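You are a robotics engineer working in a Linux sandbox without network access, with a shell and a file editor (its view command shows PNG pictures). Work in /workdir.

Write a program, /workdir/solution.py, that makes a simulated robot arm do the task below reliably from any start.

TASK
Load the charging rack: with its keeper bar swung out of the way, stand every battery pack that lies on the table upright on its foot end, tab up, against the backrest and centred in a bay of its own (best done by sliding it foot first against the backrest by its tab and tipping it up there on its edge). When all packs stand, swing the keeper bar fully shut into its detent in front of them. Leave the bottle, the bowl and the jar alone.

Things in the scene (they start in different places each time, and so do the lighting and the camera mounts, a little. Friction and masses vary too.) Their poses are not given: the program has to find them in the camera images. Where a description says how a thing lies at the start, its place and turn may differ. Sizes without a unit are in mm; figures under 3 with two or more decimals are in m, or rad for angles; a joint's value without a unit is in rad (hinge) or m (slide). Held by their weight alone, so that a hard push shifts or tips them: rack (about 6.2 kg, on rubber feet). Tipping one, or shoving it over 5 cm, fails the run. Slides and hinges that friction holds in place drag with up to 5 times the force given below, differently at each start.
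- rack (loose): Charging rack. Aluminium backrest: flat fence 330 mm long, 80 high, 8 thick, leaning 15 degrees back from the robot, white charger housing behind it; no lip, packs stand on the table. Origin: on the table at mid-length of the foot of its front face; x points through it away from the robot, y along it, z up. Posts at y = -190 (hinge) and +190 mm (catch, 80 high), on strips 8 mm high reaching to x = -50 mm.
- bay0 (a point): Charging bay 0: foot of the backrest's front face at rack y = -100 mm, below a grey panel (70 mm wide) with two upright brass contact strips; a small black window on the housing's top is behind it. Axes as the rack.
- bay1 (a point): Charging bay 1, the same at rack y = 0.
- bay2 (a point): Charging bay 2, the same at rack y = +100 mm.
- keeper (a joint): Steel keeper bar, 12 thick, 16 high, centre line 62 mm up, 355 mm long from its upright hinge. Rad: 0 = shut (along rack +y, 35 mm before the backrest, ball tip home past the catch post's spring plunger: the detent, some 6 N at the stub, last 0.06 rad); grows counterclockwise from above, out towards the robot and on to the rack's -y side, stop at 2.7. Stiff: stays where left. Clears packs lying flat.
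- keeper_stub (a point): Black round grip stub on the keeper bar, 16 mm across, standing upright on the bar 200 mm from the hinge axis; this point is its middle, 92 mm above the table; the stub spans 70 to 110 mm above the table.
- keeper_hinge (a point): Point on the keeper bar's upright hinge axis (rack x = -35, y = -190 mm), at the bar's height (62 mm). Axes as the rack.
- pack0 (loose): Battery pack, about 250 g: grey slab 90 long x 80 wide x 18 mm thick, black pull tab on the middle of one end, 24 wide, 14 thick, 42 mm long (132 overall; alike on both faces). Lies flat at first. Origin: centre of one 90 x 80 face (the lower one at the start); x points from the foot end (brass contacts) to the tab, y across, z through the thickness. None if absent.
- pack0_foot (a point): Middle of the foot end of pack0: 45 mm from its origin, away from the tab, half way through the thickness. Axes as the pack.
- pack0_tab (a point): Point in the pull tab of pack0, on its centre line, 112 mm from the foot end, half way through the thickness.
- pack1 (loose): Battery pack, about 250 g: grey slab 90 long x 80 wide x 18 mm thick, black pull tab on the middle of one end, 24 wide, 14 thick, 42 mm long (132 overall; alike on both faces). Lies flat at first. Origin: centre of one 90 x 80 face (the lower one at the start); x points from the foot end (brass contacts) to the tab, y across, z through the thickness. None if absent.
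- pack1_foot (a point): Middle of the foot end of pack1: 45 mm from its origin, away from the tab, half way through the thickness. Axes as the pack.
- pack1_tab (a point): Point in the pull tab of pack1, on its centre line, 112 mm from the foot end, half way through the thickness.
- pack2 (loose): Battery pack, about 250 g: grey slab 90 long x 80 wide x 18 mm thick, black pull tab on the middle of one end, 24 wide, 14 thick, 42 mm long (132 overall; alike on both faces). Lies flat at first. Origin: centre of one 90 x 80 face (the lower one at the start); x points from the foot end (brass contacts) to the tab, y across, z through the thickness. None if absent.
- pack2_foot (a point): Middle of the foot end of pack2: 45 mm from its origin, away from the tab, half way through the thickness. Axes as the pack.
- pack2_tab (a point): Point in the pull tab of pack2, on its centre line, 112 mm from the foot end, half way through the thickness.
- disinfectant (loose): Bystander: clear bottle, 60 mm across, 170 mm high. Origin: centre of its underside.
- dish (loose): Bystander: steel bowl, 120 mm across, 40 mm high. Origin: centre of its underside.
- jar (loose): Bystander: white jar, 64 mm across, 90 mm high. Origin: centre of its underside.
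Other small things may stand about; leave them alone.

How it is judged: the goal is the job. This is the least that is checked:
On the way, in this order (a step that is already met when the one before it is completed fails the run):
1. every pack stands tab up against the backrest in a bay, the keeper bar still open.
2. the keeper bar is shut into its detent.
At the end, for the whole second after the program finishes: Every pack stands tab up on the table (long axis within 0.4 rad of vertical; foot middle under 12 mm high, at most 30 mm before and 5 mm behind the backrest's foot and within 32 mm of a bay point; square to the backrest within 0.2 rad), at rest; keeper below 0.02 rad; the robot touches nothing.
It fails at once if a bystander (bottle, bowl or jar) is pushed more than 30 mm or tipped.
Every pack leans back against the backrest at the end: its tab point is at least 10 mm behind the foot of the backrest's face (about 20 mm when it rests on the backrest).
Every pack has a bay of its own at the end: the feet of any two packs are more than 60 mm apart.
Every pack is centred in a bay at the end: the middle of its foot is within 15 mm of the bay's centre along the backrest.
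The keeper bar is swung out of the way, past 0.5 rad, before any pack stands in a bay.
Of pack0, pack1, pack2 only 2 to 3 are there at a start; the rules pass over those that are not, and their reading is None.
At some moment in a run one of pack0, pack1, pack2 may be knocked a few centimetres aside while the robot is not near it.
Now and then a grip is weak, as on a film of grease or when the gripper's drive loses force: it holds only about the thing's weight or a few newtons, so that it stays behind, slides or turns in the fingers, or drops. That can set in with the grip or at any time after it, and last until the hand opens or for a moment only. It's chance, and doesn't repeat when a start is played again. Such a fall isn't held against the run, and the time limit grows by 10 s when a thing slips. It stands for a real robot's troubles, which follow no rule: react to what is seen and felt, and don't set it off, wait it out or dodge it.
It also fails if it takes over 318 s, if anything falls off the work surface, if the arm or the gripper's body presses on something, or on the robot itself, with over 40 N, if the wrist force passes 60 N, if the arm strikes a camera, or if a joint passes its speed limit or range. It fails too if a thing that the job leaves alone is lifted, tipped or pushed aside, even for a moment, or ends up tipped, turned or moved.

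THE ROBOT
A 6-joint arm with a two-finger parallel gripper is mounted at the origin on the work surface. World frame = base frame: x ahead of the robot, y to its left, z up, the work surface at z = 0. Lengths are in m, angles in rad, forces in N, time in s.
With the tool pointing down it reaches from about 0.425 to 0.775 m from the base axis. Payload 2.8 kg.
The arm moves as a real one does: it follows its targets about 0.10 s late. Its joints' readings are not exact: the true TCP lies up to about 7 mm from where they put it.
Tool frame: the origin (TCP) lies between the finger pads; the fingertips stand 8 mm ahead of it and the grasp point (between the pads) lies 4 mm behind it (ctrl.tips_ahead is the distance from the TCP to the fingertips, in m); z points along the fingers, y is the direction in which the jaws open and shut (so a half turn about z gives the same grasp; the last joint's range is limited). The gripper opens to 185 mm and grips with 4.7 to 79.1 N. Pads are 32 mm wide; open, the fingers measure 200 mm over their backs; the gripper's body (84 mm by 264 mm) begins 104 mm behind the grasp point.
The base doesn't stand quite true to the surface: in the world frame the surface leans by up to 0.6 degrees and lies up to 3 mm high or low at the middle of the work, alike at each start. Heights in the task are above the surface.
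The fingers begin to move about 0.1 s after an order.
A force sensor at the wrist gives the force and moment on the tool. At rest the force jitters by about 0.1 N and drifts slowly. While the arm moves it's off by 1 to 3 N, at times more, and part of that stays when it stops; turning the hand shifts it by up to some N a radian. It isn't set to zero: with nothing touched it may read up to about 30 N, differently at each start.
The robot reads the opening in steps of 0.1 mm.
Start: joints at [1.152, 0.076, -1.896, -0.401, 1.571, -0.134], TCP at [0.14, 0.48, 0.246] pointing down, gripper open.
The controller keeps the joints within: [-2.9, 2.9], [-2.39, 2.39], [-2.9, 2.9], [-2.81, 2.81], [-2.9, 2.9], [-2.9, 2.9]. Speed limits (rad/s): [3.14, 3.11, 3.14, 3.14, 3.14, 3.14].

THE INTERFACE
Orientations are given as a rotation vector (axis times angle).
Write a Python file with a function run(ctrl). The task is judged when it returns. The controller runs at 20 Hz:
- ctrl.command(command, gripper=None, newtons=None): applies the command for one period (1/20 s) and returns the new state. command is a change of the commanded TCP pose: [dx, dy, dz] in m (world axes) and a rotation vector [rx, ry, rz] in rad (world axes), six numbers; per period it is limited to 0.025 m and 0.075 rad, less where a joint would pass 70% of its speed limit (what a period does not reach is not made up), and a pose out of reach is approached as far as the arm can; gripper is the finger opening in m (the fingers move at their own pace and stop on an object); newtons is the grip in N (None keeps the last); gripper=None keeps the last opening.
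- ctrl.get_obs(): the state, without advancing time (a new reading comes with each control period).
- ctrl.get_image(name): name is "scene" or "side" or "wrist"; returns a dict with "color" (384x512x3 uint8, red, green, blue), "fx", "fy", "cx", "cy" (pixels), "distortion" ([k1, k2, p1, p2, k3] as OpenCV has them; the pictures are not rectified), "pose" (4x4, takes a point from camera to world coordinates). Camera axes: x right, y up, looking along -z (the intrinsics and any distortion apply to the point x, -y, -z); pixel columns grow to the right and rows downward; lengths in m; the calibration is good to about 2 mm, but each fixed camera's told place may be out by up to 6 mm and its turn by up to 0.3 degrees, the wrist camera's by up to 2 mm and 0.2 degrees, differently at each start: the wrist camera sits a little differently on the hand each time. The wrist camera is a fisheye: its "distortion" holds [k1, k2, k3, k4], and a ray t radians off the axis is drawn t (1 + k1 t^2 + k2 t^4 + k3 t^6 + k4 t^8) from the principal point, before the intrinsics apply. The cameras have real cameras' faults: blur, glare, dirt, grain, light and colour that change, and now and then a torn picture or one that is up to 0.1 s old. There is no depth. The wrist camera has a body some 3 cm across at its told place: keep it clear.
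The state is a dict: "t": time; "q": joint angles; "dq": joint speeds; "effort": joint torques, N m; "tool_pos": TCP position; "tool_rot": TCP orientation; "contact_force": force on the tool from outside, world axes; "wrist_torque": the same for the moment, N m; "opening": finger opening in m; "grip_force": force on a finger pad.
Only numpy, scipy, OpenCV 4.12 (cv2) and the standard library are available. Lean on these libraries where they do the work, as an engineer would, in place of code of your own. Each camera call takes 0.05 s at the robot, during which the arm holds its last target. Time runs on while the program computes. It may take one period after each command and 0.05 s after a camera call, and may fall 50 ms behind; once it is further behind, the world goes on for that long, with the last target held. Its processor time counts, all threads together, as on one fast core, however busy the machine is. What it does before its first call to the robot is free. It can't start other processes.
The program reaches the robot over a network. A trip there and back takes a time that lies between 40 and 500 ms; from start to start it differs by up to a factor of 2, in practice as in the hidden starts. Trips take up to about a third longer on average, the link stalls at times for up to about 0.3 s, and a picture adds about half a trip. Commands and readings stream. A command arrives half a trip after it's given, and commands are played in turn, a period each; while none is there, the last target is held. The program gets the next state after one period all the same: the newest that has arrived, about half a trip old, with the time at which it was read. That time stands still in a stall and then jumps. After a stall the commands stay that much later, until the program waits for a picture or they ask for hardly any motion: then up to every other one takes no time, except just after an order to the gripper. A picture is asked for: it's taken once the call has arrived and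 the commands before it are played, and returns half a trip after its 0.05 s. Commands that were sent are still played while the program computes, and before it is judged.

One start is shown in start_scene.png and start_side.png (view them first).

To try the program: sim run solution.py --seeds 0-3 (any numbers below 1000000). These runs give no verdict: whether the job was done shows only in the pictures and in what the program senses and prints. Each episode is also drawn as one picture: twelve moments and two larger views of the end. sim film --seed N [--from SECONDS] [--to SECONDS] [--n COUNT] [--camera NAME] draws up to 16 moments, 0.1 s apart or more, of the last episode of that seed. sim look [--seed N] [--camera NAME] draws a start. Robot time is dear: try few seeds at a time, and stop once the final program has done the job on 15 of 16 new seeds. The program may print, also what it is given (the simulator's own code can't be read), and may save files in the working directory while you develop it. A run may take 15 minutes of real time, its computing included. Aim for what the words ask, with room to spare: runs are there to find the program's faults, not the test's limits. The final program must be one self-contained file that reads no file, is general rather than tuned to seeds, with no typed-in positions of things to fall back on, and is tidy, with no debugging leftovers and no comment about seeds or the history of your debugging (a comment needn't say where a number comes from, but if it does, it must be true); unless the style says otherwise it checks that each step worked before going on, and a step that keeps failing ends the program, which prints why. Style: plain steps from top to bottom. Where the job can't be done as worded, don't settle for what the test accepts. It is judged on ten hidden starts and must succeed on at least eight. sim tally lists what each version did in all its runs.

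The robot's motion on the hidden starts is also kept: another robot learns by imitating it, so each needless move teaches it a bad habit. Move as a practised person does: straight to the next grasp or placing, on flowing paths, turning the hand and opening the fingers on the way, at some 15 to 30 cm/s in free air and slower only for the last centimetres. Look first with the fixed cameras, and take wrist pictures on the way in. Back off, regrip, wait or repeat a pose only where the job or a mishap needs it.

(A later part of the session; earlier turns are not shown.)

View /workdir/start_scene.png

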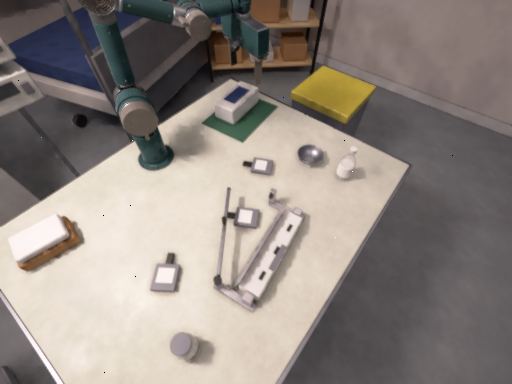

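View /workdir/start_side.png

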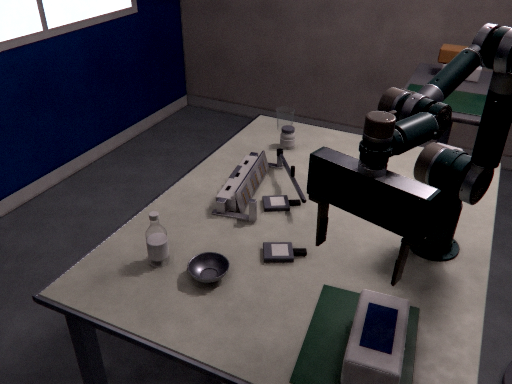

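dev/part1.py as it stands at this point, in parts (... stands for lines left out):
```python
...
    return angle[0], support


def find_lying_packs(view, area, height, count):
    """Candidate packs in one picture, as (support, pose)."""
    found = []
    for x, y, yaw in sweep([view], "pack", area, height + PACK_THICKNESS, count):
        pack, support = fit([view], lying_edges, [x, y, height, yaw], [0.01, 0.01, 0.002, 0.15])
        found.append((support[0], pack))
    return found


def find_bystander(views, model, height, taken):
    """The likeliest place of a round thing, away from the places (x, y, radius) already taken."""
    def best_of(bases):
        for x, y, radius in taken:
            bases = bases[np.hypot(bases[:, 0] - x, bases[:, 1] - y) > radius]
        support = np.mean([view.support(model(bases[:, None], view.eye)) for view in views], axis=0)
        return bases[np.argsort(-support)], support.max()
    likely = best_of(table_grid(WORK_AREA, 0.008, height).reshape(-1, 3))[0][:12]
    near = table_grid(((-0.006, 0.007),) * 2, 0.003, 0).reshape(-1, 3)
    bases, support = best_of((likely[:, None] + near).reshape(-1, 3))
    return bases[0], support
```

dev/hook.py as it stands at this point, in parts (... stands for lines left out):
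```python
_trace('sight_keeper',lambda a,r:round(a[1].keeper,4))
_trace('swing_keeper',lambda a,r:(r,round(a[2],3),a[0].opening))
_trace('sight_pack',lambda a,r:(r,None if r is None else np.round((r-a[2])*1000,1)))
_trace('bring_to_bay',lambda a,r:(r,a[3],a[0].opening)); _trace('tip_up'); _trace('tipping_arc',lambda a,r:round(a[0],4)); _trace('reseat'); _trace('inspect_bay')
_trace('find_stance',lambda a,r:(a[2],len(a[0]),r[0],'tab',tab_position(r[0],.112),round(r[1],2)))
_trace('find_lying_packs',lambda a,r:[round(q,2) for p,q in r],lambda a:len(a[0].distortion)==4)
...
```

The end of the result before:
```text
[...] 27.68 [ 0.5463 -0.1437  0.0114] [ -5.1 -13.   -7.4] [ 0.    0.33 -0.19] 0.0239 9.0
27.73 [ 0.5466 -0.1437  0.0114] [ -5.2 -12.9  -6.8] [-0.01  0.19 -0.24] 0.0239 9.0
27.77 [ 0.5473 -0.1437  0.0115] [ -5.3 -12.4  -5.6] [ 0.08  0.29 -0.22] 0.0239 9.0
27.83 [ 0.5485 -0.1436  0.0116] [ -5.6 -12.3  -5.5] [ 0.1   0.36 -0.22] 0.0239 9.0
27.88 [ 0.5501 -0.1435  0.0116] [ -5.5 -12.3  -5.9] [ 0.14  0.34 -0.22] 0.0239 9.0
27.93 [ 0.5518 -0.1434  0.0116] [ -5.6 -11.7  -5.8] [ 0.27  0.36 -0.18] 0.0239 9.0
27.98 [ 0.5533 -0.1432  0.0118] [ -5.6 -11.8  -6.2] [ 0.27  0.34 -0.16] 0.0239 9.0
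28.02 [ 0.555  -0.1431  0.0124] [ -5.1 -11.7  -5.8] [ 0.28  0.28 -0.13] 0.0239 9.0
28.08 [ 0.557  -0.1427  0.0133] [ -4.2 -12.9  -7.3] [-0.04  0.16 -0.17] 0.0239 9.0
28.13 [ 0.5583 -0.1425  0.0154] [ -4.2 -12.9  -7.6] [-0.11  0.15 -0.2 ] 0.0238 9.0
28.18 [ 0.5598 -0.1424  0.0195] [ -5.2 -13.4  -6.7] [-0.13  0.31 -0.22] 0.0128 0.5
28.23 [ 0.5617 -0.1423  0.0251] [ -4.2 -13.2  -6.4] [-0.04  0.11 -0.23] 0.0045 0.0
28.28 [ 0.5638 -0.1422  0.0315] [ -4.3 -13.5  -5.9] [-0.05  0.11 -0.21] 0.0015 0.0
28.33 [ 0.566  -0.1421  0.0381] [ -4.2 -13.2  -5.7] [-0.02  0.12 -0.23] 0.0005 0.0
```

View /workdir/pics/part_1_1.png

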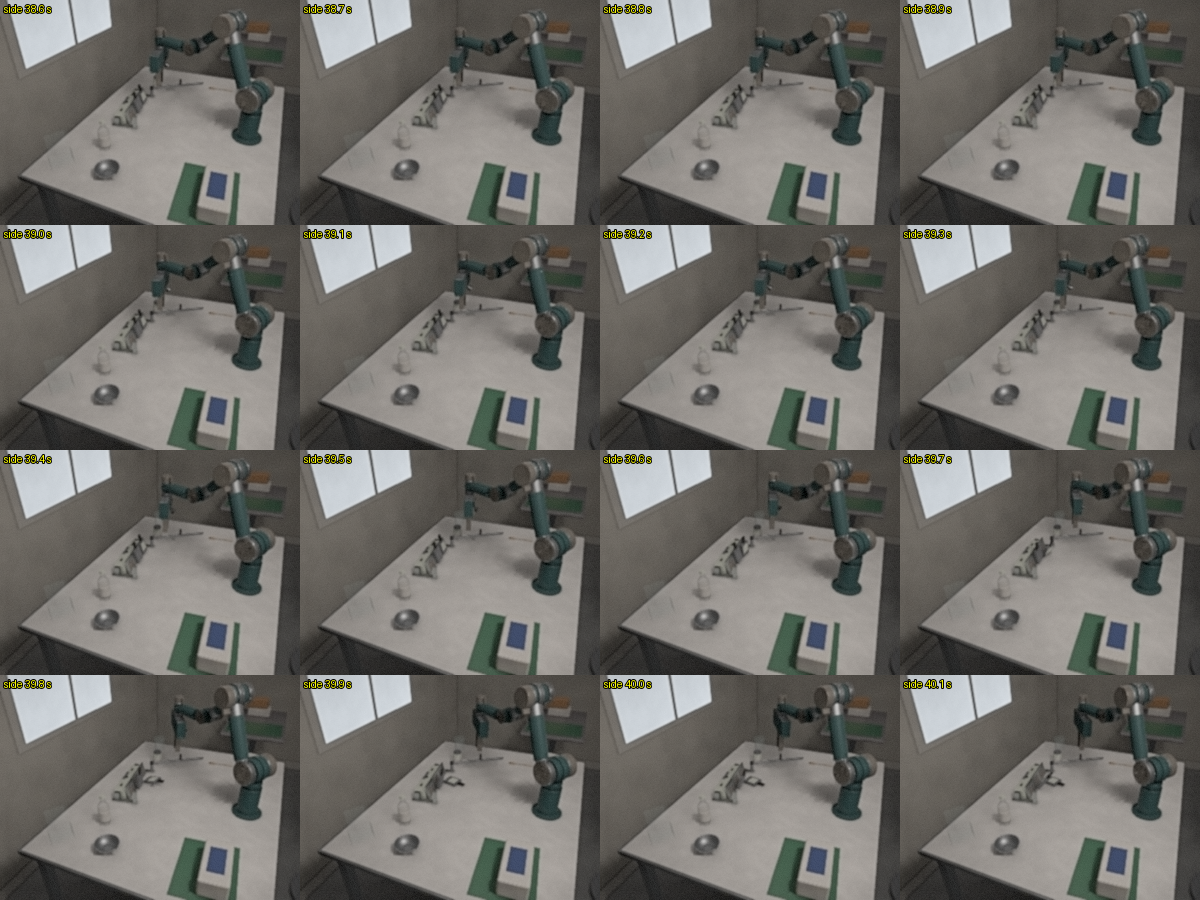

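```bash
cd /workdir; python3 -c "
import sys;sys.path[:0]=['dev','.']
from u import *
L=pickle.load(open('data/run_1.pkl','rb'))
def z(i,x0,y0): return cv2.resize(L['img'][i][1]['color'][y0:y0+150,x0:x0+260],None,fx=3.5,fy=3.5,interpolation=cv2.INTER_CUBIC)
cv2.imwrite('m.png',np.vstack([np.hstack([z(9,100,0),z(18,60,0)]),np.hstack([z(8,100,170),z(17,50,170)])])[...,::-1])
"
```

View /workdir/m.png

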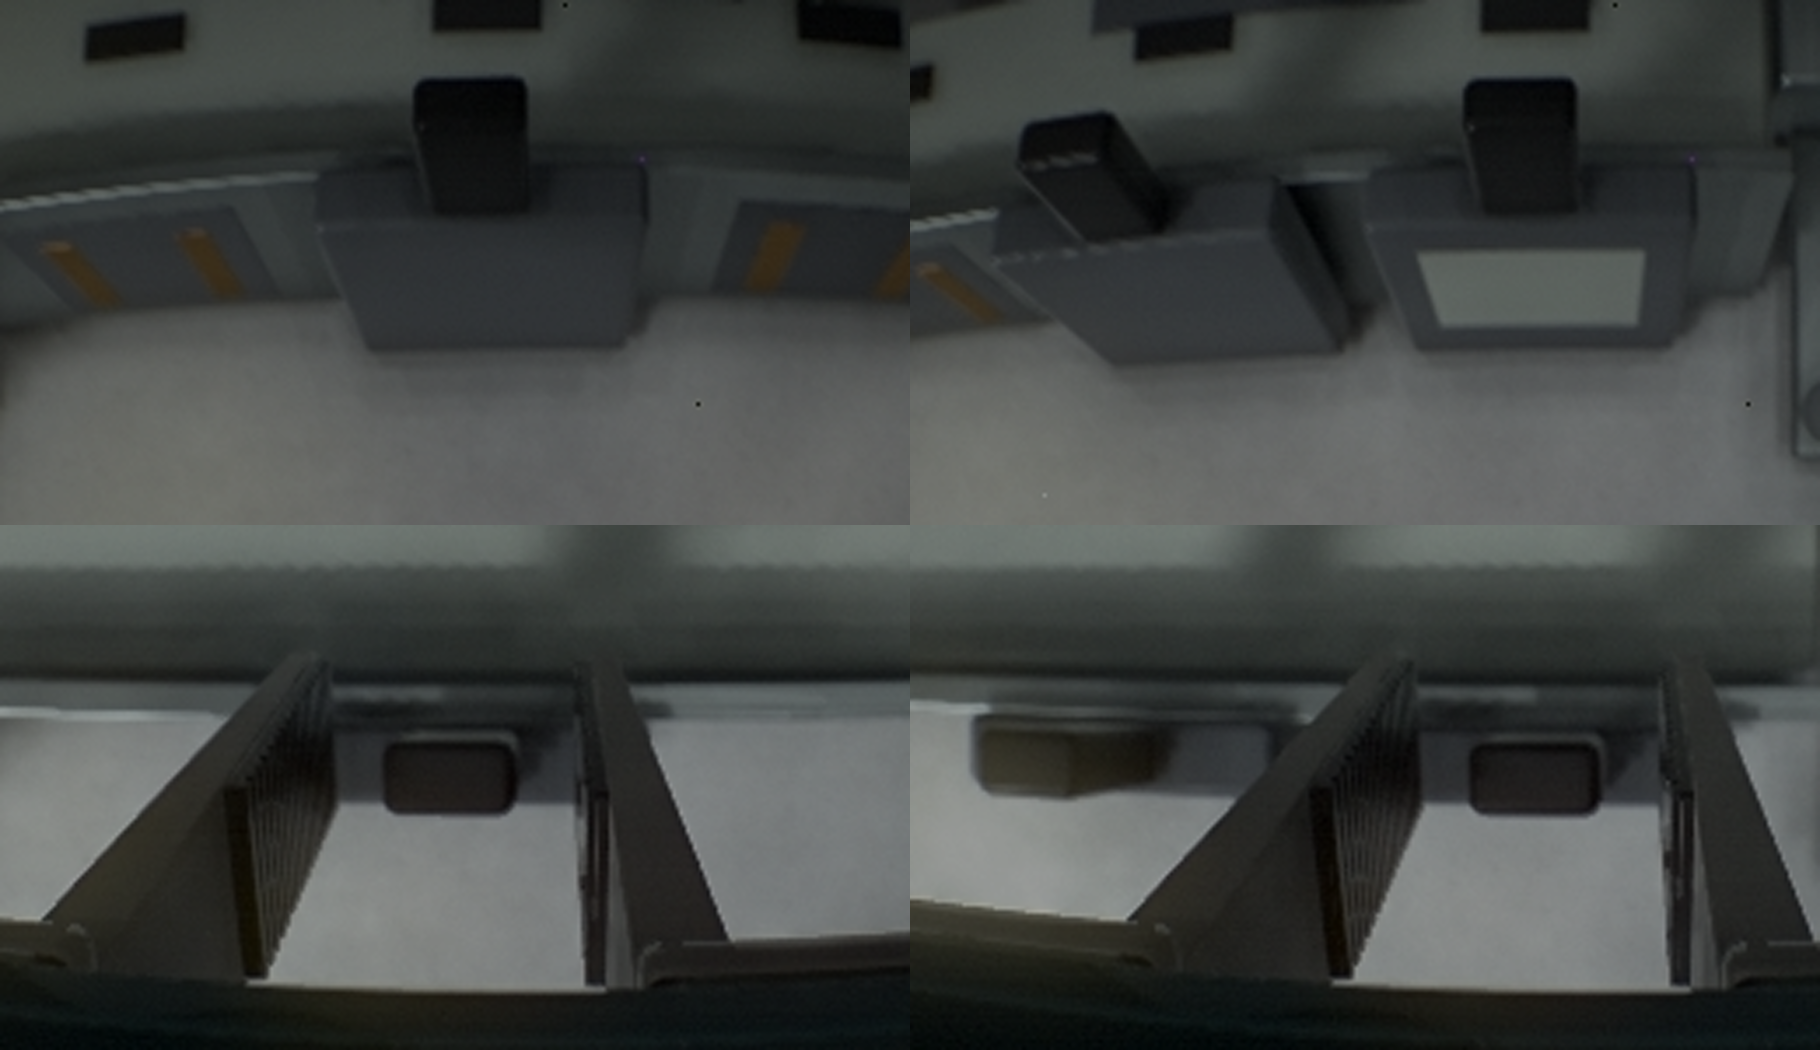

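```bash
cd /workdir; cat > dev/t4.py <<'E'
import sys;sys.path[:0]=['dev','.']
from u import *
from solution import *
L=pickle.load(open('data/run_1.pkl','rb'))
def wv(i):
    n,im,o=L['img'][i]; v=View(im); a=R.from_rotvec(o['tool_rot']).apply(X); v.mask_hand(hand_pose(o['tool_pos'],np.arctan2(a[1],a[0])),o['opening']); return v
rack=np.array([.663,-.0273,-.0052,.1302]); I=[]
for i in (8,9,6):
    v=wv(i); im=L['img'][i][1]['color'].copy(); im[v.clear==0,2]=200
    e=standing_edges(rack,(0,0,LEAN),v.eye); print(e.seen.sum(),v.support(e))
    im=cv2.resize(im,None,fx=1.5,fy=1.5)
    for q in v.project(e.at[e.seen]): cv2.circle(im,tuple(np.int32(q*1.5+.5)),1,(255,0,0),-1)
    I.append(im)
cv2.imwrite('m.png',np.hstack(I)[...,::-1])
E
python3 dev/t4.py
```

View /workdir/m.png

```text
52 0.0
168 0.2231134106594413
168 0.09534943281987147
```

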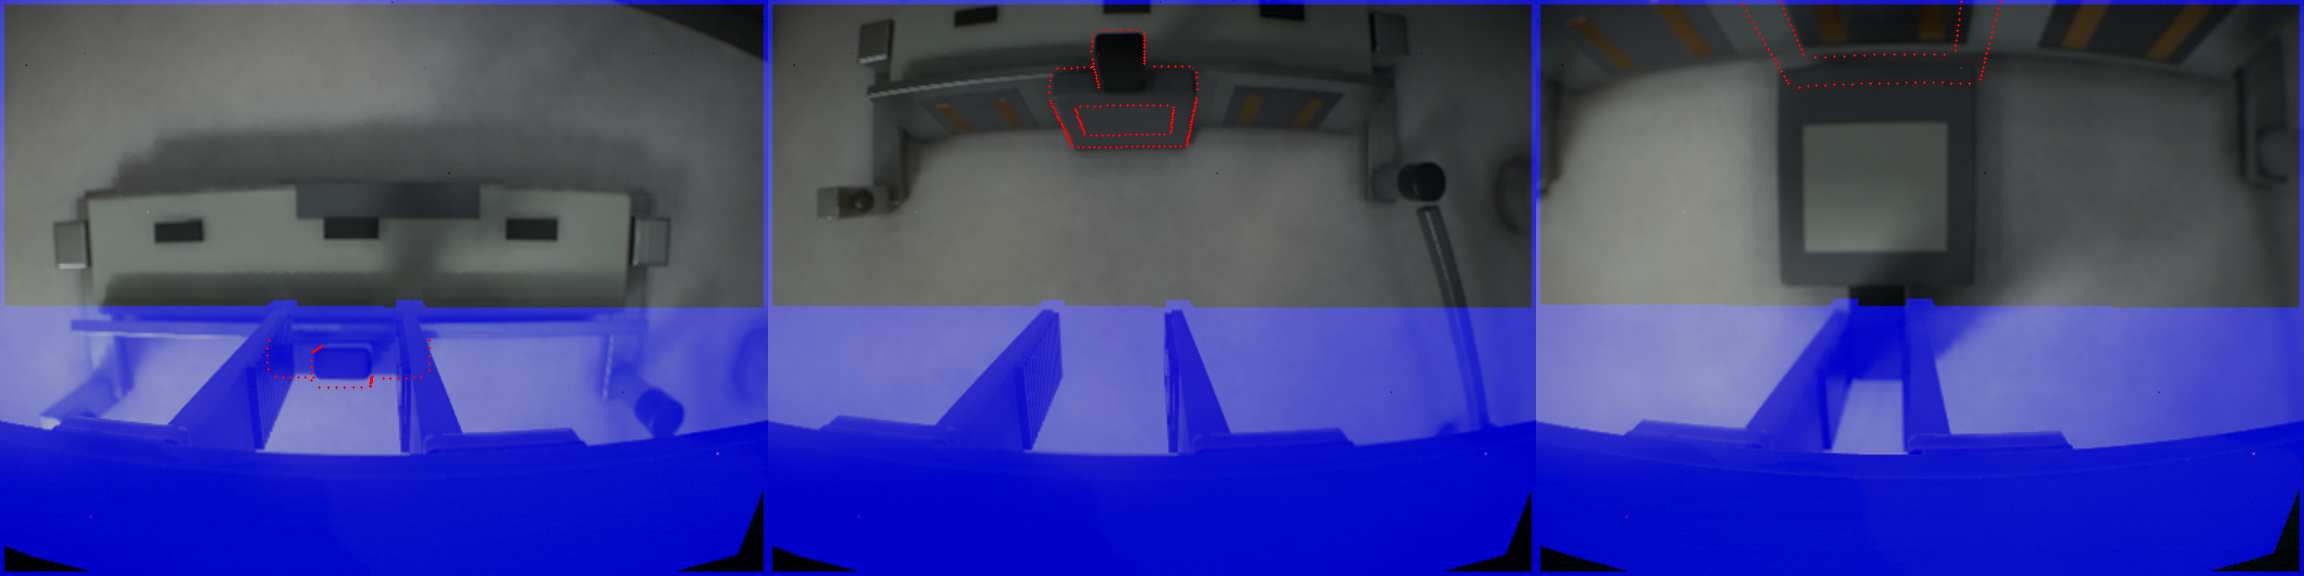

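```bash
cd /workdir; python3 - <<'E'
s=open('solution.py').read()
def rep(a,b,n=1):
    global s
    assert s.count(a)>=1,a
    s=s.replace(a,b)
def between(a,b,new):
    global s
    i=s.index(a); j=s.index(b,i); s=s[:i]+new+s[j:]
rep("""frame, with z the height of the table under the thing. A pack's yaw points from its tab to its foot.""","""frame, with z the height of the table under the thing. A lying pack's pose is that of its foot, with
yaw pointing away from the tab, followed by its pitch and roll (which matter when packs are piled up).""")
rep("def dark_box(*spans):","def dark_box(step, *spans):"); rep("spread(*spans[axis]) * a","spread(*spans[axis], step) * a")
rep("SLAB = dark_box((-0.090, 0), (-0.040, 0.040), (-0.009, 0.009))","SLAB = dark_box(0.004, (-0.090, 0), (-0.040, 0.040), (-0.0085, 0.0085))")
rep("TAB = dark_box((-PACK_LENGTH, -0.090), (-0.012, 0.012), (-0.007, 0.007))","TAB = dark_box(0.002, (-0.131, -0.090), (-0.012, 0.012), (-0.006, 0.006))")
rep("PACK_LENGTH, PACK_THICKNESS, TAB_WIDTH = 0.132, 0.018, 0.024","PACK_THICKNESS, TAB_WIDTH = 0.018, 0.024")
rep("# with x pointing away from the tab.","# with x pointing away from the tab; its boxes are a little undersize, as their edges are rounded.")
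rep("def pack_edges(rotation, foot, eye):","def pack_edges(rotation, foot, eye, labelled):")
rep("seen=LABEL.seen & (abs(unit(eye)[2]) > 0.2))","seen=LABEL.seen & labelled)")
between("def pitched(","def standing_edges",'''def pack_axes(yaw, pitch, roll=0.0):
    """A pack's axes when its tab is raised by pitch."""
    return Rotation.from_euler("ZYX", [yaw, pitch, roll]).as_matrix()


def lying_edges(pack, eye, labelled=True):
    return pack_edges(pack_axes(*pack[3:]), pack[:3] + PACK_THICKNESS / 2 * Z, eye, labelled)


''')
rep("pitched(","pack_axes("); rep("shape = pack_edges(rotation, foot, eye)","shape = pack_edges(rotation, foot, eye, labelled=False)")
rep("lying_edges(np.zeros(4)","lying_edges(np.zeros(6)")
between("        body = [(x, y, -0.106)","    def trace",'''        self.clear[BODY_ROW:] = 0
        for side in (-1, 1):
            corners = [(x, side * (opening / 2 + out), z) for x in (-0.017, 0.017)
                       for out, z in ((0, -0.009), (0.009, -0.009), (0, 0.1), (0.020, 0.1))]
            cv2.fillConvexPoly(self.clear, cv2.convexHull(self.project(to_world(tool, corners)).astype(np.int32)), 0)

''')
rep("def sample(image","BODY_ROW = 280          # where the gripper's body begins in a wrist picture\n\n\ndef sample(image")
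rep("np.maximum(seen.sum(axis=-1), 0.4 * shape.seen.sum(axis=-1) + 1)","np.maximum(seen.sum(axis=-1), np.clip(0.6 * shape.seen.sum(axis=-1), 10, 45))")
rep("guess + [*shift, 0], leeway)","np.r_[guess[:3] + shift, guess[3:]], leeway)")
rep("PACK_SUPPORT = 0.67\n","")
between("def find_lying_packs","def tab_position",'''def find_lying_packs(view, area, height, count):
    """The likeliest packs lying flat in one picture, as (pose, support). Not every face has a label."""
    found = []
    for x, y, yaw in sweep([view], "pack", area, height + PACK_THICKNESS, count):
        pack, support = locate(view, lying_edges, np.array([x, y, height, yaw, 0, 0]), 0.01, [0.01, 0.01, 0.003, 0.15, 0.003, 0.003])
        found.append((pack, max(support, view.support(lying_edges(pack, view.eye, labelled=False)) - 0.15)))
    return found


def refit_as_piled(view, flat, support, table):
    """Tries whether a pack that fits badly lying flat rests on something."""
    rests = ((0.009, 0, 0.22), (0.009, 0, -0.22), (0.018, -0.15, 0), (0, 0.17, 0), (0.018, 0, 0))
    fits = [locate(view, lying_edges, np.r_[flat[:2], table + rise, flat[3], pitch, roll], 0.01, [0.01, 0.01, 0.006, 0.15, 0.08, 0.1])
            for rise, pitch, roll in rests]
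    piled = max(fits, key=lambda found: found[1])
    return piled if piled[1] > support + 0.08 else (flat, support)


def find_stance(views, rack, bay):
    """How a pack stands in or near a bay (see standing_edges), and the support for that."""
    leaning = [(-gap, np.arctan(np.tan(LEAN) + gap / BACKREST_HEIGHT)) for gap in (0, 0.005, 0.01, 0.016, 0.023, 0.031, 0.04, 0.05)]
    upright = [(-gap, 0) for gap in np.arange(0, 0.04, 0.003)]
    on_keeper = [(-gap, -0.17 + gap / 0.07) for gap in (0, 0.003, 0.006)]
    stances = leaning + upright + on_keeper
    ys = BAYS[bay] + np.arange(-0.054, 0.055, 0.002)
    shifts = np.outer(ys, turn(rack[3]) @ Y)
    support = strongest([[view.support(shifted(standing_edges(rack, (x, 0, lean), view.eye), shifts))
                          for x, lean in stances] for view in views])
    support[0] += 0.05
    best, along = np.unravel_index(support.argmax(), support.shape)
    stance, support = fit(views, lambda p, eye: standing_edges(rack, p, eye),
                          [stances[best][0], ys[along], stances[best][1]], [0.001, 0.003, 0.015], (2, 1.5))
    return stance, strongest(support)


''')
rep("def shifted(",'''def strongest(supports):
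    """Several views' supports as one, in which a view that is blocked or dazzled counts for little."""
    return np.linalg.norm(np.maximum(supports, 0), 3, axis=0)


def shifted(''')
rep("np.linalg.norm([find_keeper(view, self.rack, angles) for view in views], 4, axis=0)","strongest([find_keeper(view, self.rack, angles) for view in views])")
rep("self.lying, self.filled, self.absent = [], set(), []","self.lying, self.filled, self.doubtful, self.bystanders = [], set(), set(), []")
rep("        self.bystanders = []\n","")
rep("self.lying = [pack + [*shift, 0] for pack in self.lying]","for pack in self.lying:\n            pack[:3] += shift")
between("    def could_lie_at","def pack_point",'''    def could_lie_at(self, pack):
        middle = pack_point(pack, 0.05)
        x, y, _ = to_local(self.rack, middle)
        return (np.hypot(*middle[:2]) > 0.3 and not (x > -0.02 and abs(y) < 0.22)
                and all(np.linalg.norm(middle - base) > radius + 0.015 for base, radius, _ in self.bystanders))

    def note_lying(self, found, least_support):
        """Notes packs that were found, and keeps those that may have been hidden. True if none was."""
        seen = []
        for pack, support in sorted(found, key=lambda item: -item[1]):
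            if support > least_support and self.could_lie_at(pack) and all(apart(pack, other) > 0.045 for other in seen):
                seen.append(pack)
        hidden = list(self.lying)
        for distance, new, old in sorted((apart(a, b), i, k) for i, a in enumerate(seen) for k, b in enumerate(self.lying)):
            if distance < 0.08 and hidden[old] is not None and not any(seen[new] is match for match in hidden):
                hidden[old] = seen[new]
        hidden = [old for old in hidden if not any(old is pack for pack in seen)]
        self.lying = (seen + hidden)[:len(BAYS)]
        return not hidden

    def update_lying(self, views):
        return self.note_lying([found for view in views for found in find_lying_packs(view, WORK_AREA, self.rack[2], 5)], 0.67)

    def update_near(self, view):
        """Notes the packs in a wrist picture, and returns them."""
        x, y, _ = view.eye
        found = [(pack, support) for pack, support in find_lying_packs(view, ((x - 0.24, x + 0.24), (y - 0.24, y + 0.24)), self.rack[2], 4)
                 if support > 0.35 and self.could_lie_at(pack)]
        found = [refit_as_piled(view, pack, support, self.rack[2]) if support < 0.8 else (pack, support) for pack, support in found]
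        self.note_lying(found, 0.55)
        return [pack for pack in self.lying if any(pack is other for other, _ in found)]

    def check_bays(self, views):
        for bay in self.filled - self.doubtful:
            stance, support = find_stance(views, self.rack, bay)
            if support < 0.4 or not stands_well(stance, bay):
                self.doubtful.add(bay)

    def forget(self, pack):
        self.lying = [other for other in self.lying if other is not pack]

    def survey(self):
        if not self.update_lying([self.view("scene")]):
            self.update_lying([self.view("side")])

    def all_stand(self, *more_views):
        views = [self.view("scene"), self.view("side")]
        self.update_lying(views)
        self.check_bays([*views, *more_views])
        return not self.doubtful and not (self.lying and len(self.filled) < len(BAYS))


''')
between("def pack_point","def apart",'''def pack_point(pack, distance):
    """The point half a thickness below a lying pack's centre line, at a distance from its foot."""
    return pack[:3] - distance * pack_axes(*pack[3:])[:, 0]


def is_piled(pack, table):
    return abs(pack[4]) > 0.05 or abs(pack[5]) > 0.08 or pack[2] > table + 0.010


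''')
rep("np.linalg.norm(pack_point(pack, 0.05) - pack_point(other, 0.05))","np.linalg.norm((pack_point(pack, 0.05) - pack_point(other, 0.05))[:2])")
between("    def grip(self","    def holds",'''    def feel_down(self, goal):
        """Creeps down where the fingertips may land on something, and stops just above it if they do."""
        self.hold(0.3)
        at_rest = self.force
        if not self.follow([goal], 0.005, 0.005, stop=lambda: self.force[2] - at_rest[2] > 3):
            self.give_way()
            self.follow([self.target + [0, 0, 0.002, 0]])

    def close(self, newtons):
        self.hold(0.1, 0.0, newtons)

    def gripped(self, width):
        """Waits for the closing fingers; True if they stop on something of this width."""
        for _ in range(24):
            self.hold(PERIOD)
            if self.holds(width) and self.state["grip_force"] > 2:
                return True
        return self.holds(width)

''')
rep("        if arm.descend(stub_pose(scene.rack, scene.keeper, STUB_GRIP_HEIGHT)) and arm.grip(STUB_WIDTH, 12):\n            return\n","        arm.descend(stub_pose(scene.rack, scene.keeper, STUB_GRIP_HEIGHT))\n        arm.close(12)\n        if arm.gripped(STUB_WIDTH):\n            return\n")
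rep("        return self.follow(curve([self.target, above, (above + goal) / 2, goal]), end_speed=0.04)",'''        if not self.follow(curve([self.target, above, (above + goal) / 2, goal]), end_speed=0.04):
            self.follow([self.target + [0, 0, 0.002, 0]])''')
rep("0.021, 0.012, 0, 0, 0.018)]","0.021, 0.012, 0, 0, top)]"); rep("0.045, 0.04, 0, 0, 0.018)","0.045, 0.04, 0, 0, top)")
rep("        if pack is not moving:\n","        if pack is not moving:\n            top = PACK_THICKNESS * (1 + is_piled(pack, rack[2]))\n")
between("def obstacles(","    rack = scene.rack",'''def box(pose, x, y, *size):
    """A rounded box (x, y, yaw, half length, half width, radius, bottom, top) at a place in a pose's frame."""
    return (*to_world(pose, [x, y, 0])[:2], pose[3], *size)


def pack_boxes(scene, moving):
    """The lying packs other than the moving one."""
    boxes = []
    for pack in scene.lying:
        if pack is not moving:
            top = PACK_THICKNESS * (1 + is_piled(pack, scene.rack[2]))
            boxes += [box(pack, -0.045, 0, 0.045, 0.04, 0, 0, top), box(pack, -0.111, 0, 0.021, 0.012, 0, 0, top)]
    return boxes


def obstacles(scene, moving):
''')
between("    for pack in scene.lying:\n        if pack is not moving:\n            top = PACK_THICKNESS * (1 + is_piled(pack, rack","def keeper_gaps",'''    return boxes + pack_boxes(scene, moving)


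def clearances(path, boxes, lift=0.0, parts=HAND_AND_PACK):
    """For each pose (x, y, yaw) of the hand, its parts' least distance to each box (at most 1 m)."""
    boxes, path = np.reshape(boxes, (-1, 8)), np.reshape(path, (-1, 3))
    places = (path[:, :1] + 1j * path[:, 1:2]) + np.exp(1j * path[:, 2:]) * (parts[:, 0] + 1j * parts[:, 1])
    local = (places[..., None] - boxes[:, 0] - 1j * boxes[:, 1]) * np.exp(-1j * boxes[:, 2])
    x, y = abs(local.real) - boxes[:, 3], abs(local.imag) - boxes[:, 4]
    distance = np.hypot(np.maximum(x, 0), np.maximum(y, 0)) + np.minimum(np.maximum(x, y), 0) - boxes[:, 5] - parts[:, 2:3]
    level = (parts[:, 3:4] + lift < boxes[:, 7]) & (parts[:, 4:5] + lift > boxes[:, 6])
    return np.where(level, distance, 1).min(axis=1)


def grip_place(pack):
    return hand_pose(pack_point(pack, GRIP_AT), pack[3])[[0, 1, 3]]


def bay_place(rack, bay):
    return np.r_[to_world(rack, [-GRIP_AT - STAND_OFF, BAYS[bay], 0])[:2], rack[3]]


def fingers_blocked(scene, pack):
    """Whether the open fingers would come down on another pack."""
    return np.any(clearances(grip_place(pack), pack_boxes(scene, pack), parts=OPEN_FINGERS) < 0.002)


def plan_path(boxes, start, goal, lift):
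    """A short, smooth path (x, y, yaw) of the hand with a pack that keeps clear of the boxes, or None."""
    blend = curve(np.eye(6), 3, 36)
    ends = clearances([start, goal], boxes, lift)
    margin = np.minimum(0.022, np.linspace(*ends, len(blend)) + 0.1 * np.sin(np.linspace(0, np.pi, len(blend)))[:, None])
    reach = min(CLOSEST_REACH, np.hypot(*start[:2]))

    def path_of(middle):
        return blend @ np.vstack([start, middle.reshape(-1, 3), goal])

    def costs(middle):
        path = path_of(middle)
        return np.r_[(np.diff(path, axis=0) * [1, 1, 0.12]).ravel(), 4 * (np.diff(path, 2, axis=0) * [1, 1, 0.12]).ravel(),
                     4 * np.maximum(margin - clearances(path, boxes, lift), 0).ravel(),
                     np.maximum(reach - np.hypot(*path.T[:2]), 0)]

    for back in (0, 0.1):
        guess = np.linspace(start, goal, 6)[1:-1] - back * X
        path = path_of(least_squares(costs, guess.ravel(), x_scale=np.tile([1, 1, 8], 4), ftol=0.005, max_nfev=20).x)
        clear = np.all(clearances(path, boxes, lift) > np.minimum(0.008, ends.min(axis=0) - 0.003))
        if clear and np.hypot(*path.T[:2]).min() > reach - 0.025:
            return path
    return None


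def plan_move(scene, pack, goal):
    """A path for a pack and how high to lift it: it slides if it can, and is carried if not. None if neither."""
    if np.any(clearances(goal, pack_boxes(scene, pack)) < 0.003):
        return None
    boxes, start = obstacles(scene, pack), grip_place(pack)
    across_keeper = keeper_gap(scene, pack, scene.keeper) < 0
    piled = is_piled(pack, scene.rack[2]) or np.any(clearances(start, pack_boxes(scene, pack)) < -0.008)
    for lift in [SLIDE_LIFT, LOW_CARRY, HIGH_CARRY][2 if across_keeper else 1 if piled else 0:]:
        path = plan_path(boxes, start, goal, max(0, lift - 0.012))
        if path is not None:
            return path, lift
    return None


def parking_place(scene, pack):
    """The nearest free place that leaves the way into every bay open."""
    spots = table_grid(((0.3, 0.6), (-0.36, 0.37)), 0.02, 0).reshape(-1, 3)
    places = np.column_stack([spots[:, :2], np.arctan2(spots[:, 1], spots[:, 0])])
    room = clearances(places, obstacles(scene, pack) + [box(scene.rack, -0.07, 0, 0.07, 0.13, 0, 0, 0.02)]).min(axis=1)
    usable = (np.hypot(*spots.T[:2]) > CLOSEST_REACH + 0.01) & (keeper_polar(scene.rack, spots)[0] < scene.keeper)
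    cost = np.linalg.norm(places[:, :2] - grip_place(pack)[:2], axis=1) + 10 * np.maximum(0.025 - room, 0)
    return places[usable][cost[usable].argmin()]


def bays_for(scene):
    """The lying packs, each with its bay, nearest first; bays go to the packs in their order along the rack."""
    free = [bay for bay in range(len(BAYS)) if bay not in scene.filled]
    packs = sorted(scene.lying[:len(free)], key=lambda pack: to_local(scene.rack, pack_point(pack, 0.06))[1])

    def distance(pack, bay):
        return np.linalg.norm(to_local(scene.rack, pack[:3]) - BAYS[bay] * Y)
    bays = min(combinations(free, len(packs)), key=lambda bays: sum(map(distance, packs, bays)))
    return sorted(zip(packs, bays), key=lambda pair: distance(*pair))


def choose_pack(scene):
    """The nearest pack that is on top of any pile, has room for the fingers, and can slide to its bay."""
    pairs = sorted(bays_for(scene), key=lambda pair: (not is_piled(pair[0], scene.rack[2]), fingers_blocked(scene, pair[0])))
    for pack, bay in pairs[:-1]:
        move = plan_move(scene, pack, bay_place(scene.rack, bay))
        if is_piled(pack, scene.rack[2]) or (move and move[1] == SLIDE_LIFT):
            return pack
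    return pairs[-1][0] if not fingers_blocked(scene, pairs[-1][0]) else pairs[0][0]


def choose_move(scene, pack):
    """Where a held pack goes, as (bay, path, lift): its own bay, else another, else out of the way (bay None)."""
    own = [bay for other, bay in bays_for(scene) if other is pack]
    for bay in own + [bay for bay in range(len(BAYS)) if bay not in scene.filled and bay not in own]:
        move = plan_move(scene, pack, bay_place(scene.rack, bay))
        if move:
            return bay, *move
    move = plan_move(scene, pack, parking_place(scene, pack))
    if move is None:
        raise Failure("there is no clear way to move a pack")
    return None, *move


''')
between("def keeper_gaps","def choose_keeper_angle",'''def keeper_gap(scene, pack, angle):
    """A lying pack's tab's distance from the bar; negative on the side away from the bays."""
    bearing, radius = keeper_polar(scene.rack, pack_point(pack, GRIP_AT))
    ahead = angle - (bearing + 2 * np.pi if bearing < -1.5 else bearing)
    return np.sign(ahead) * np.hypot(radius * np.sin(min(abs(ahead), np.pi / 2)), max(radius * np.cos(ahead) - BAR_LENGTH, 0))


''')
rep("gaps = keeper_gaps(scene, angle)","gaps = np.array([keeper_gap(scene, pack, angle) for pack in scene.lying])")
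rep("SLIDE_LIFT = 0.004\nCARRY_LIFT = 0.095\n","SLIDE_LIFT, LOW_CARRY, HIGH_CARRY = 0.004, 0.040, 0.100\n")
rep("(-0.1, -0.05, 0, 0.05, 0.1)])\n","(-0.1, -0.05, 0, 0.05, 0.1)])\nOPEN_FINGERS = np.array([(x, y, 0.005, 0, 0.11) for x in (-0.012, 0, 0.012) for y in (-0.027, 0.027)])\n")
rep("np.arange(1.5, widest","np.arange(LEAST_OPEN, widest"); rep("STAND_OFF = 0.014\n","STAND_OFF = 0.014\nLEAST_OPEN = 1.5        # the keeper angle that leaves every bay free\n")
rep('''def sight_keeper(arm, scene, settle=0.2):
    """Measures the keeper's angle with the wrist camera, and returns the rack's pose as it fits the bar."""''','''def sight_keeper(arm, scene):
    """Measures the rack's pose and the keeper's angle with the wrist camera, and returns the picture."""''')
rep("view = arm.look(settle)","view = arm.look()"); rep("            scene.keeper = found[0]\n            return\n","            scene.keeper = found[0]\n            return view\n")
rep("        sight_keeper(arm, scene)\n        if scene.keeper < 0.012:\n            return\n","        view = sight_keeper(arm, scene)\n        if scene.keeper < 0.012:\n            return view\n")
rep('"""Starts with the hand above the stub."""','"""Starts and ends with the hand above the stub, and returns the last wrist picture."""')
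between("def sight_pack","def lean_over",'''def sight_pack(arm, scene, believed):
    """Measures a lying pack with the wrist camera; None if it isn't there."""
    for _ in range(2):
        found = [pack for pack in scene.update_near(arm.look()) if apart(pack, believed) < 0.1]
        if found:
            return min(found, key=lambda pack: apart(pack, believed) - 0.1 * is_piled(pack, scene.rack[2]))
    scene.forget(believed)
    return None


def take_tab(arm, scene, pack):
    """Grips a pack's tab, and meanwhile looks whether anything else has been knocked; False if the grip misses."""
    grip = hand_pose(pack_point(pack, GRIP_AT) + GRIP_HEIGHT * Z, pack[3])
    if is_piled(pack, scene.rack[2]) or fingers_blocked(scene, pack):
        arm.descend(np.r_[grip[:2], max(grip[2] + 0.006, scene.rack[2] + GRIP_HEIGHT + PACK_THICKNESS), grip[3]])
        arm.feel_down(grip)
    else:
        arm.descend(grip)
    arm.close(SLIDE_GRIP)
    view = scene.view("scene")
    scene.forget(pack)
    scene.note_lying([found for found in find_lying_packs(view, WORK_AREA, scene.rack[2], 5) if apart(found[0], pack) > 0.045], 0.67)
    scene.lying.insert(0, pack)
    scene.check_bays([view])
    return arm.gripped(TAB_WIDTH)


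def move_pack(arm, scene, pack, path, lift):
    """Slides or carries the held pack along a path, keeping its pose up to date; False if the hand loses it."""
    start = arm.target[2] if lift == SLIDE_LIFT else scene.rack[2] + GRIP_HEIGHT
    path = np.column_stack([path[:, :2], np.linspace(start, scene.rack[2] + GRIP_HEIGHT, len(path)) + lift, path[:, 2]])
    if lift > SLIDE_LIFT:
        path = np.vstack([path, path[-1] - [0, 0, lift - SLIDE_LIFT, 0]])

    def lost():
        if arm.opening < TAB_WIDTH - 0.003:
            return True
        pack[:] = *to_world(arm.pose, GRIP_AT * X)[:2], scene.rack[2], arm.pose[3], 0, 0
        return False
    return arm.follow(path, 0.2, 0.06, newtons=SLIDE_GRIP if lift == SLIDE_LIFT else CARRY_GRIP, stop=lost)


''')
between("    guesses = [[*to_world(hand","    grip_at, aside",'''    guesses = [np.r_[to_world(hand, distance * X)[:2], scene.rack[2] + 0.001, hand[3], 0.02, 0] for distance in np.arange(0.1, 0.14, 0.002)]
    guess = max(guesses, key=lambda guess: view.support(lying_edges(guess, view.eye)))
    held, support = fit([view], lying_edges, guess, [0.003, 0.003, 0.002, 0.02, 0.02, 0.01])
''')
rep("if support[0] < 0.5 or abs(grip_at","if support[0] < 0.4 or abs(grip_at")
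rep("pack[:] = *to_world(scene.rack, BAYS[bay] * Y), scene.rack[3]","pack[:] = *to_world(scene.rack, BAYS[bay] * Y), scene.rack[3], 0, 0")
rep("    if arm.descend(hand_at(tab)) and arm.grip(TAB_WIDTH, PIVOT_GRIP):","    arm.descend(hand_at(tab))\n    arm.close(PIVOT_GRIP)\n    if arm.gripped(TAB_WIDTH):")
rep('''notes whether a pack stands there."""
''','''notes whether a pack stands there."""
    scene.doubtful.discard(bay)
''')
rep('''        if support < 0.55:
            scene.filled.discard(bay)
            scene.update_lying([view])
            return
        if stands_well(stance, bay):
            scene.filled.add(bay)
            return''','''        if support < 0.5:
            scene.filled.discard(bay)
            scene.update_near(view)
            return
        if stands_well(stance, bay):
            return''')
between("def load_next_pack","def run(ctrl)",'''def load_next_pack(arm, scene):
    """Stands one pack in a bay. If that goes wrong, it leaves the scene noted as it is then."""
    believed = choose_pack(scene)
    arm.travel(hand_pose(pack_point(believed, GRIP_AT) + PACK_LOOK_HEIGHT * Z, believed[3]), OVER_TABS)
    pack = sight_pack(arm, scene, believed)
    if pack is None:
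        scene.update_lying([scene.view("scene"), scene.view("side")])
        return
    if abs(keeper_gap(scene, pack, scene.keeper)) < 0.038:
        open_keeper(arm, scene)
        return

    if not take_tab(arm, scene, pack):
        print("The fingers missed a tab; trying again.")
        arm.release()
        return
    bay, path, lift = choose_move(scene, pack)
    moved = move_pack(arm, scene, pack, path, lift)
    if moved and bay is None:
        arm.release()
        return
    if not (moved and tip_up(arm, scene, pack, bay)):
        print("A pack slipped; taking it again.")
        arm.release()
        scene.survey()
        return
    arm.hold(0.1)
    arm.release()

    scene.forget(pack)
    scene.filled.add(bay)
    scene.survey()
    view = arm.look(0)
    rack, support = locate_rack(view, scene.rack, 0.006, [0.003, 0.003, 0.002, 0.008], scene.filled)
    if support > 0.6:
        scene.move_rack(rack)
    stance, support = find_stance([view], scene.rack, bay)
    if support < 0.4 or not stands_well(stance, bay):
        scene.doubtful.add(bay)


# ---------------------------------------------------------------- the job

def load_rack(ctrl):
    scene = Scene(ctrl)
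    arm = Arm(ctrl)
    open_keeper(arm, scene)
    for _ in range(24):
        if scene.doubtful:
            inspect_bay(arm, scene, min(scene.doubtful))
        elif scene.lying and len(scene.filled) < len(BAYS):
            if scene.keeper < LEAST_OPEN - 0.2:
                open_keeper(arm, scene)
            load_next_pack(arm, scene)
        else:
            go_above_stub(arm, scene)
            if not scene.all_stand():
                continue
            if len(scene.filled) < 2:
                raise Failure("fewer than two packs were found")
            if scene.all_stand(shut_keeper(arm, scene)):
                print(f"Done: {len(scene.filled)} packs stand in the rack and the keeper is shut.")
                return
    raise Failure("the packs won't all stand in their bays")


''')
open('solution.py','w').write(s)
s=open('dev/hook.py').read()
s=s.replace("_trace('bring_to_bay',lambda a,r:(r,a[3],a[0].opening))","_trace('take_tab'); _trace('choose_move',lambda a,r:(r[0],r[2])); _trace('move_pack'); _trace('refit_as_piled',lambda a,r:(round(a[2],2),r[0],round(r[1],2)))")
open('dev/hook.py','w').write(s)
E
bash dev/go.sh 0,2 2>&1 | head -150
```

```text
seed 0: ran (36.31 s, 2.98 s of it while the program computed)
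  peaks (forces smoothed over 0.04 s; joint_speed as a share of its limit): {'wrist_N': 16.64, 'joint_speed': 0.48}
  printed:
      4.6-  4.6 i2 locate_rack (array([ 0.6745,  0.044 , -0.0043, -0.1486]), 'd', array([-0. , -4.2, -4.5, -0.2]), 0.75)
      4.2-  4.6 i2 sight_keeper 0.4246
      6.3-  7.8 i2 swing_keeper (True, 1.5, 0.015616)
     10.8- 10.8 i5 find_lying_packs [0.77, 0.3, 0.34, 0.26]
     10.8- 10.8 i5 refit_as_piled (0.77, array([ 0.5875, -0.009 , -0.0014,  0.0003,  0.0002, -0.0003]), 0.77)
     10.3- 10.8 i5 sight_pack (array([ 0.5875, -0.009 , -0.0014,  0.0003,  0.0002, -0.0003]), array([-4.1,  4.6,  6.3, 40.2, -1. , -0.5]))
     10.8- 12.6 i6 take_tab True
     12.6- 12.6 i6 choose_move (0, 0.004)
     12.6- 13.7 i6 move_pack True
     14.1- 14.1 i7 locate_rack (array([ 0.6744,  0.0425, -0.0041, -0.1521]), 'd', array([-0.1, -1.4,  0.2, -3.5]), 0.37)
     14.1- 14.1 i7 tipping_arc 0.1166
     13.7- 16.8 i7 tip_up True
     17.9- 17.9 i10 locate_rack (array([ 0.6748,  0.043 , -0.0047, -0.1498]), 'd', array([ 0.3,  0.4, -0.6,  2.3]), 0.93)
     17.9- 17.9 i10 find_stance (0, 1, array([-0.0104, -0.0932,  0.3794]), 'tab', array([ 0.0227, -0.0932,  0.1074]), 0.71)
     19.9- 19.9 i11 locate_rack (array([ 0.6739,  0.0429, -0.0044, -0.1489]), 'd', array([-0.8, -0.1,  0.3,  1. ]), 0.54)
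     19.9- 19.9 i11 find_stance (0, 1, array([-0.0029, -0.1103,  0.0018]), 'tab', array([-0.0117, -0.1103,  0.112 ]), 0.3)
     19.9- 19.9 i11 find_lying_packs [0.4, 0.39, 0.42, 0.34]
     17.9- 19.9 i11 inspect_bay None
     22.6- 22.6 i12 find_lying_packs [0.89, 0.41, 0.24, 0.36]
     22.6- 22.6 i12 refit_as_piled (0.36, array([ 0.5316,  0.1273, -0.0033, -1.6222,  0.0003,  0.0002]), 0.36)
     22.0- 22.6 i12 sight_pack (array([ 0.5496,  0.2471, -0.0042, -0.0151,  0.0003,  0.0003]), array([ -4.4,   5.8,   4.3, -16.3,  -0.8,  -0.2]))
     22.6- 24.5 i13 take_tab True
     24.5- 24.5 i13 choose_move (2, 0.004)
     24.5- 26.0 i13 move_pack True
     26.5- 26.5 i14 locate_rack (array([ 0.6739,  0.0415, -0.0048, -0.1471]), 'd', array([-0.1, -1.4, -0.5,  1.7]), 0.68)
     26.5- 26.5 i14 tipping_arc 0.1175
     26.0- 29.1 i14 tip_up True
     30.1- 30.1 i16 locate_rack (array([ 0.6744,  0.0423, -0.0052, -0.1492]), 'd', array([ 0.5,  0.8, -0.3, -2.1]), 0.99)
     30.1- 30.1 i16 find_stance (2, 1, array([-0.0048,  0.1154,  0.3222]), 'tab', array([0.0221, 0.1154, 0.1091]), 0.52)
     32.2- 32.2 i17 locate_rack (array([ 0.6734,  0.0416, -0.0048, -0.1467]), 'd', array([-0.9, -0.8,  0.4,  2.5]), 0.69)
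     32.2- 32.2 i17 find_stance (2, 1, array([-0.0016,  0.1009,  0.2753]), 'tab', array([0.0202, 0.1009, 0.1102]), 0.52)
     30.1- 32.2 i17 inspect_bay None
     34.6- 34.6 i19 find_stance (2, 2, array([-0.0024,  0.0995,  0.2901]), 'tab', array([0.021 , 0.0995, 0.1099]), 0.94)
    Stopped: fewer than two packs were found.
    ID 534fa6db
seed 2: ran (71.86 s, 4.21 s of it while the program computed)
  peaks (forces smoothed over 0.04 s; joint_speed as a share of its limit): {'wrist_N': 17.1, 'joint_speed': 0.5}
  printed:
      5.8-  5.8 i2 locate_rack (array([ 0.6658, -0.0803, -0.0049, -0.1301]), 'd', array([-4.7, -4.4, -4.9, -8.1]), 0.94)
      5.2-  5.8 i2 sight_keeper 0.5095
      7.5-  9.4 i2 swing_keeper (True, 1.9, 0.015616)
     13.3- 13.3 i5 find_lying_packs [0.92, 0.93, 0.59, 0.26]
     12.8- 13.3 i5 sight_pack (array([ 0.555 ,  0.0013, -0.0064, -0.462 ,  0.0015, -0.0003]), array([-1.2, -2.2, -0.1, -7.8,  1. , -0.6]))
     13.3- 15.2 i6 take_tab True
     15.2- 15.2 i6 choose_move (1, 0.004)
     15.2- 16.6 i6 move_pack True
     17.2- 17.2 i7 locate_rack (array([ 0.6657, -0.0823, -0.0045, -0.1309]), 'd', array([-0.1, -1.9,  0.4, -0.8]), 0.85)
     17.2- 17.2 i7 tipping_arc 0.1169
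     16.6- 19.8 i7 tip_up True
     20.8- 20.8 i9 locate_rack (array([ 0.6659, -0.0819, -0.0053, -0.1299]), 'd', array([ 0.2,  0.3, -0.8,  1. ]), 0.96)
     20.8- 20.8 i9 find_stance (1, 1, array([-0.0053, -0.0019,  0.3169]), 'tab', array([ 0.0211, -0.0019,  0.1092]), 0.6)
     23.6- 23.6 i10 find_lying_packs [0.76, 0.31, 0.3, 0.32]
     23.6- 23.6 i10 refit_as_piled (0.76, array([ 0.4946, -0.2662, -0.0034, -0.488 ,  0.0005,  0.0006]), 0.76)
     23.1- 23.6 i10 sight_pack (array([ 0.4946, -0.2662, -0.0034, -0.488 ,  0.0005,  0.0006]), array([ -4.3,  -1.8,   1.6, -50.7,   0.5,   0.8]))
     25.4- 25.4 i11 find_stance (1, 1, array([ 0.0012, -0.0066,  0.2647]), 'tab', array([ 0.0218, -0.0066,  0.1105]), 0.94)
     23.6- 25.6 i11 take_tab True
     25.6- 25.6 i11 choose_move (0, 0.004)
     25.6- 27.0 i11 move_pack True
     27.5- 27.5 i12 locate_rack (array([ 0.6663, -0.0818, -0.0046, -0.1274]), 'd', array([0.4, 0.2, 0.7, 2.5]), 0.75)
     27.5- 27.5 i12 tipping_arc 0.1172
     27.0- 30.2 i12 tip_up True
     31.3- 31.3 i14 locate_rack (array([ 0.6664, -0.0813, -0.0061, -0.1312]), 'd', array([ 0.2,  0.5, -1.5, -3.8]), 0.92)
     31.3- 31.3 i14 find_stance (0, 1, array([-0.0048, -0.0996,  0.3124]), 'tab', array([ 0.021 , -0.0996,  0.1093]), 0.83)
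     35.1- 35.1 i15 find_lying_packs [0.63, 0.33, 0.48, 0.32]
     35.1- 35.1 i15 refit_as_piled (0.63, array([ 0.5179,  0.3988, -0.005 ,  0.2289,  0.    , -0.0001]), 0.63)
     35.1- 35.1 i15 refit_as_piled (0.48, array([ 0.3095,  0.36  , -0.0011, -3.0266,  0.2583, -0.1076]), 0.61)
     34.6- 35.1 i15 sight_pack (array([ 0.5179,  0.3988, -0.005 ,  0.2289,  0.    , -0.0001]), array([  1.3,  -7.7,   1.4, -60.7,   0.2,  -0.3]))
     41.0- 41.0 i16 find_stance (0, 1, array([ 0.0019, -0.1026,  0.2649]), 'tab', array([ 0.0225, -0.1026,  0.1104]), 0.88)
     41.0- 41.0 i16 find_stance (1, 1, array([ 0.0006, -0.0064,  0.2696]), 'tab', array([ 0.0218, -0.0064,  0.1104]), 0.91)
     35.1- 41.4 i16 take_tab True
     41.4- 41.4 i16 choose_move (2, 0.04)
     41.4- 44.4 i16 move_pack True
     45.0- 45.0 i17 locate_rack (array([ 0.6651, -0.0826, -0.0054, -0.1302]), 'd', array([-1.3, -1.4,  0.7,  1. ]), 0.73)
     45.0- 45.0 i17 tipping_arc 0.118
     44.4- 47.6 i17 tip_up True
     48.9- 48.9 i20 locate_rack (array([ 0.6655, -0.0821, -0.0051, -0.1311]), 'd', array([ 0.4,  0.5,  0.3, -0.8]), 0.99)
     48.9- 48.9 i20 find_stance (2, 1, array([-0.0047,  0.1006,  0.3166]), 'tab', array([0.0216, 0.1006, 0.1092]), 0.3)
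     50.9- 50.9 i21 locate_rack (array([ 0.665 , -0.0828, -0.0055, -0.1292]), 'd', array([-0.6, -0.7, -0.4,  1.9]), 0.96)
     50.9- 50.9 i21 find_stance (2, 1, array([-0.0359,  0.1443,  0.0011]), 'tab', array([-0.0448,  0.1443,  0.112 ]), 0.62)
     50.9- 54.5 i21 reseat None
     56.3- 56.3 i22 locate_rack (array([ 0.6651, -0.0829, -0.0055, -0.1295]), 'd', array([ 0.1, -0.1,  0. , -0.3]), 0.96)
     56.3- 56.3 i22 find_stance (2, 1, array([-0.0366,  0.1425,  0.0058]), 'tab', array([-0.045 ,  0.1425,  0.1121]), 0.64)
     56.3- 59.9 i22 reseat None
     61.5- 61.5 i23 locate_rack (array([ 0.6651, -0.0832, -0.006 , -0.128 ]), 'd', array([ 0. , -0.3, -0.5,  1.5]), 0.96)
     61.5- 61.5 i23 find_stance (2, 1, array([-0.0362,  0.1442,  0.0019]), 'tab', array([-0.045 ,  0.1442,  0.112 ]), 0.62)
     61.5- 65.2 i23 reseat None
     66.8- 66.8 i24 locate_rack (array([ 0.6651, -0.0831, -0.0057, -0.1282]), 'd', array([-0. ,  0.1,  0.3, -0.2]), 0.96)
     66.8- 66.8 i24 find_stance (2, 1, array([-0.0367,  0.1432,  0.0075]), 'tab', array([-0.0449,  0.1432,  0.1121]), 0.65)
     66.8- 70.4 i24 reseat None
    Stopped: the pack in bay 2 won't lean on the backrest.
    ID 7bb2ccab
seed 0 drawn, picture: /workdir/pics/film_39_0.png
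seed 2 drawn, picture: /workdir/pics/film_39_2.png
2 run
```

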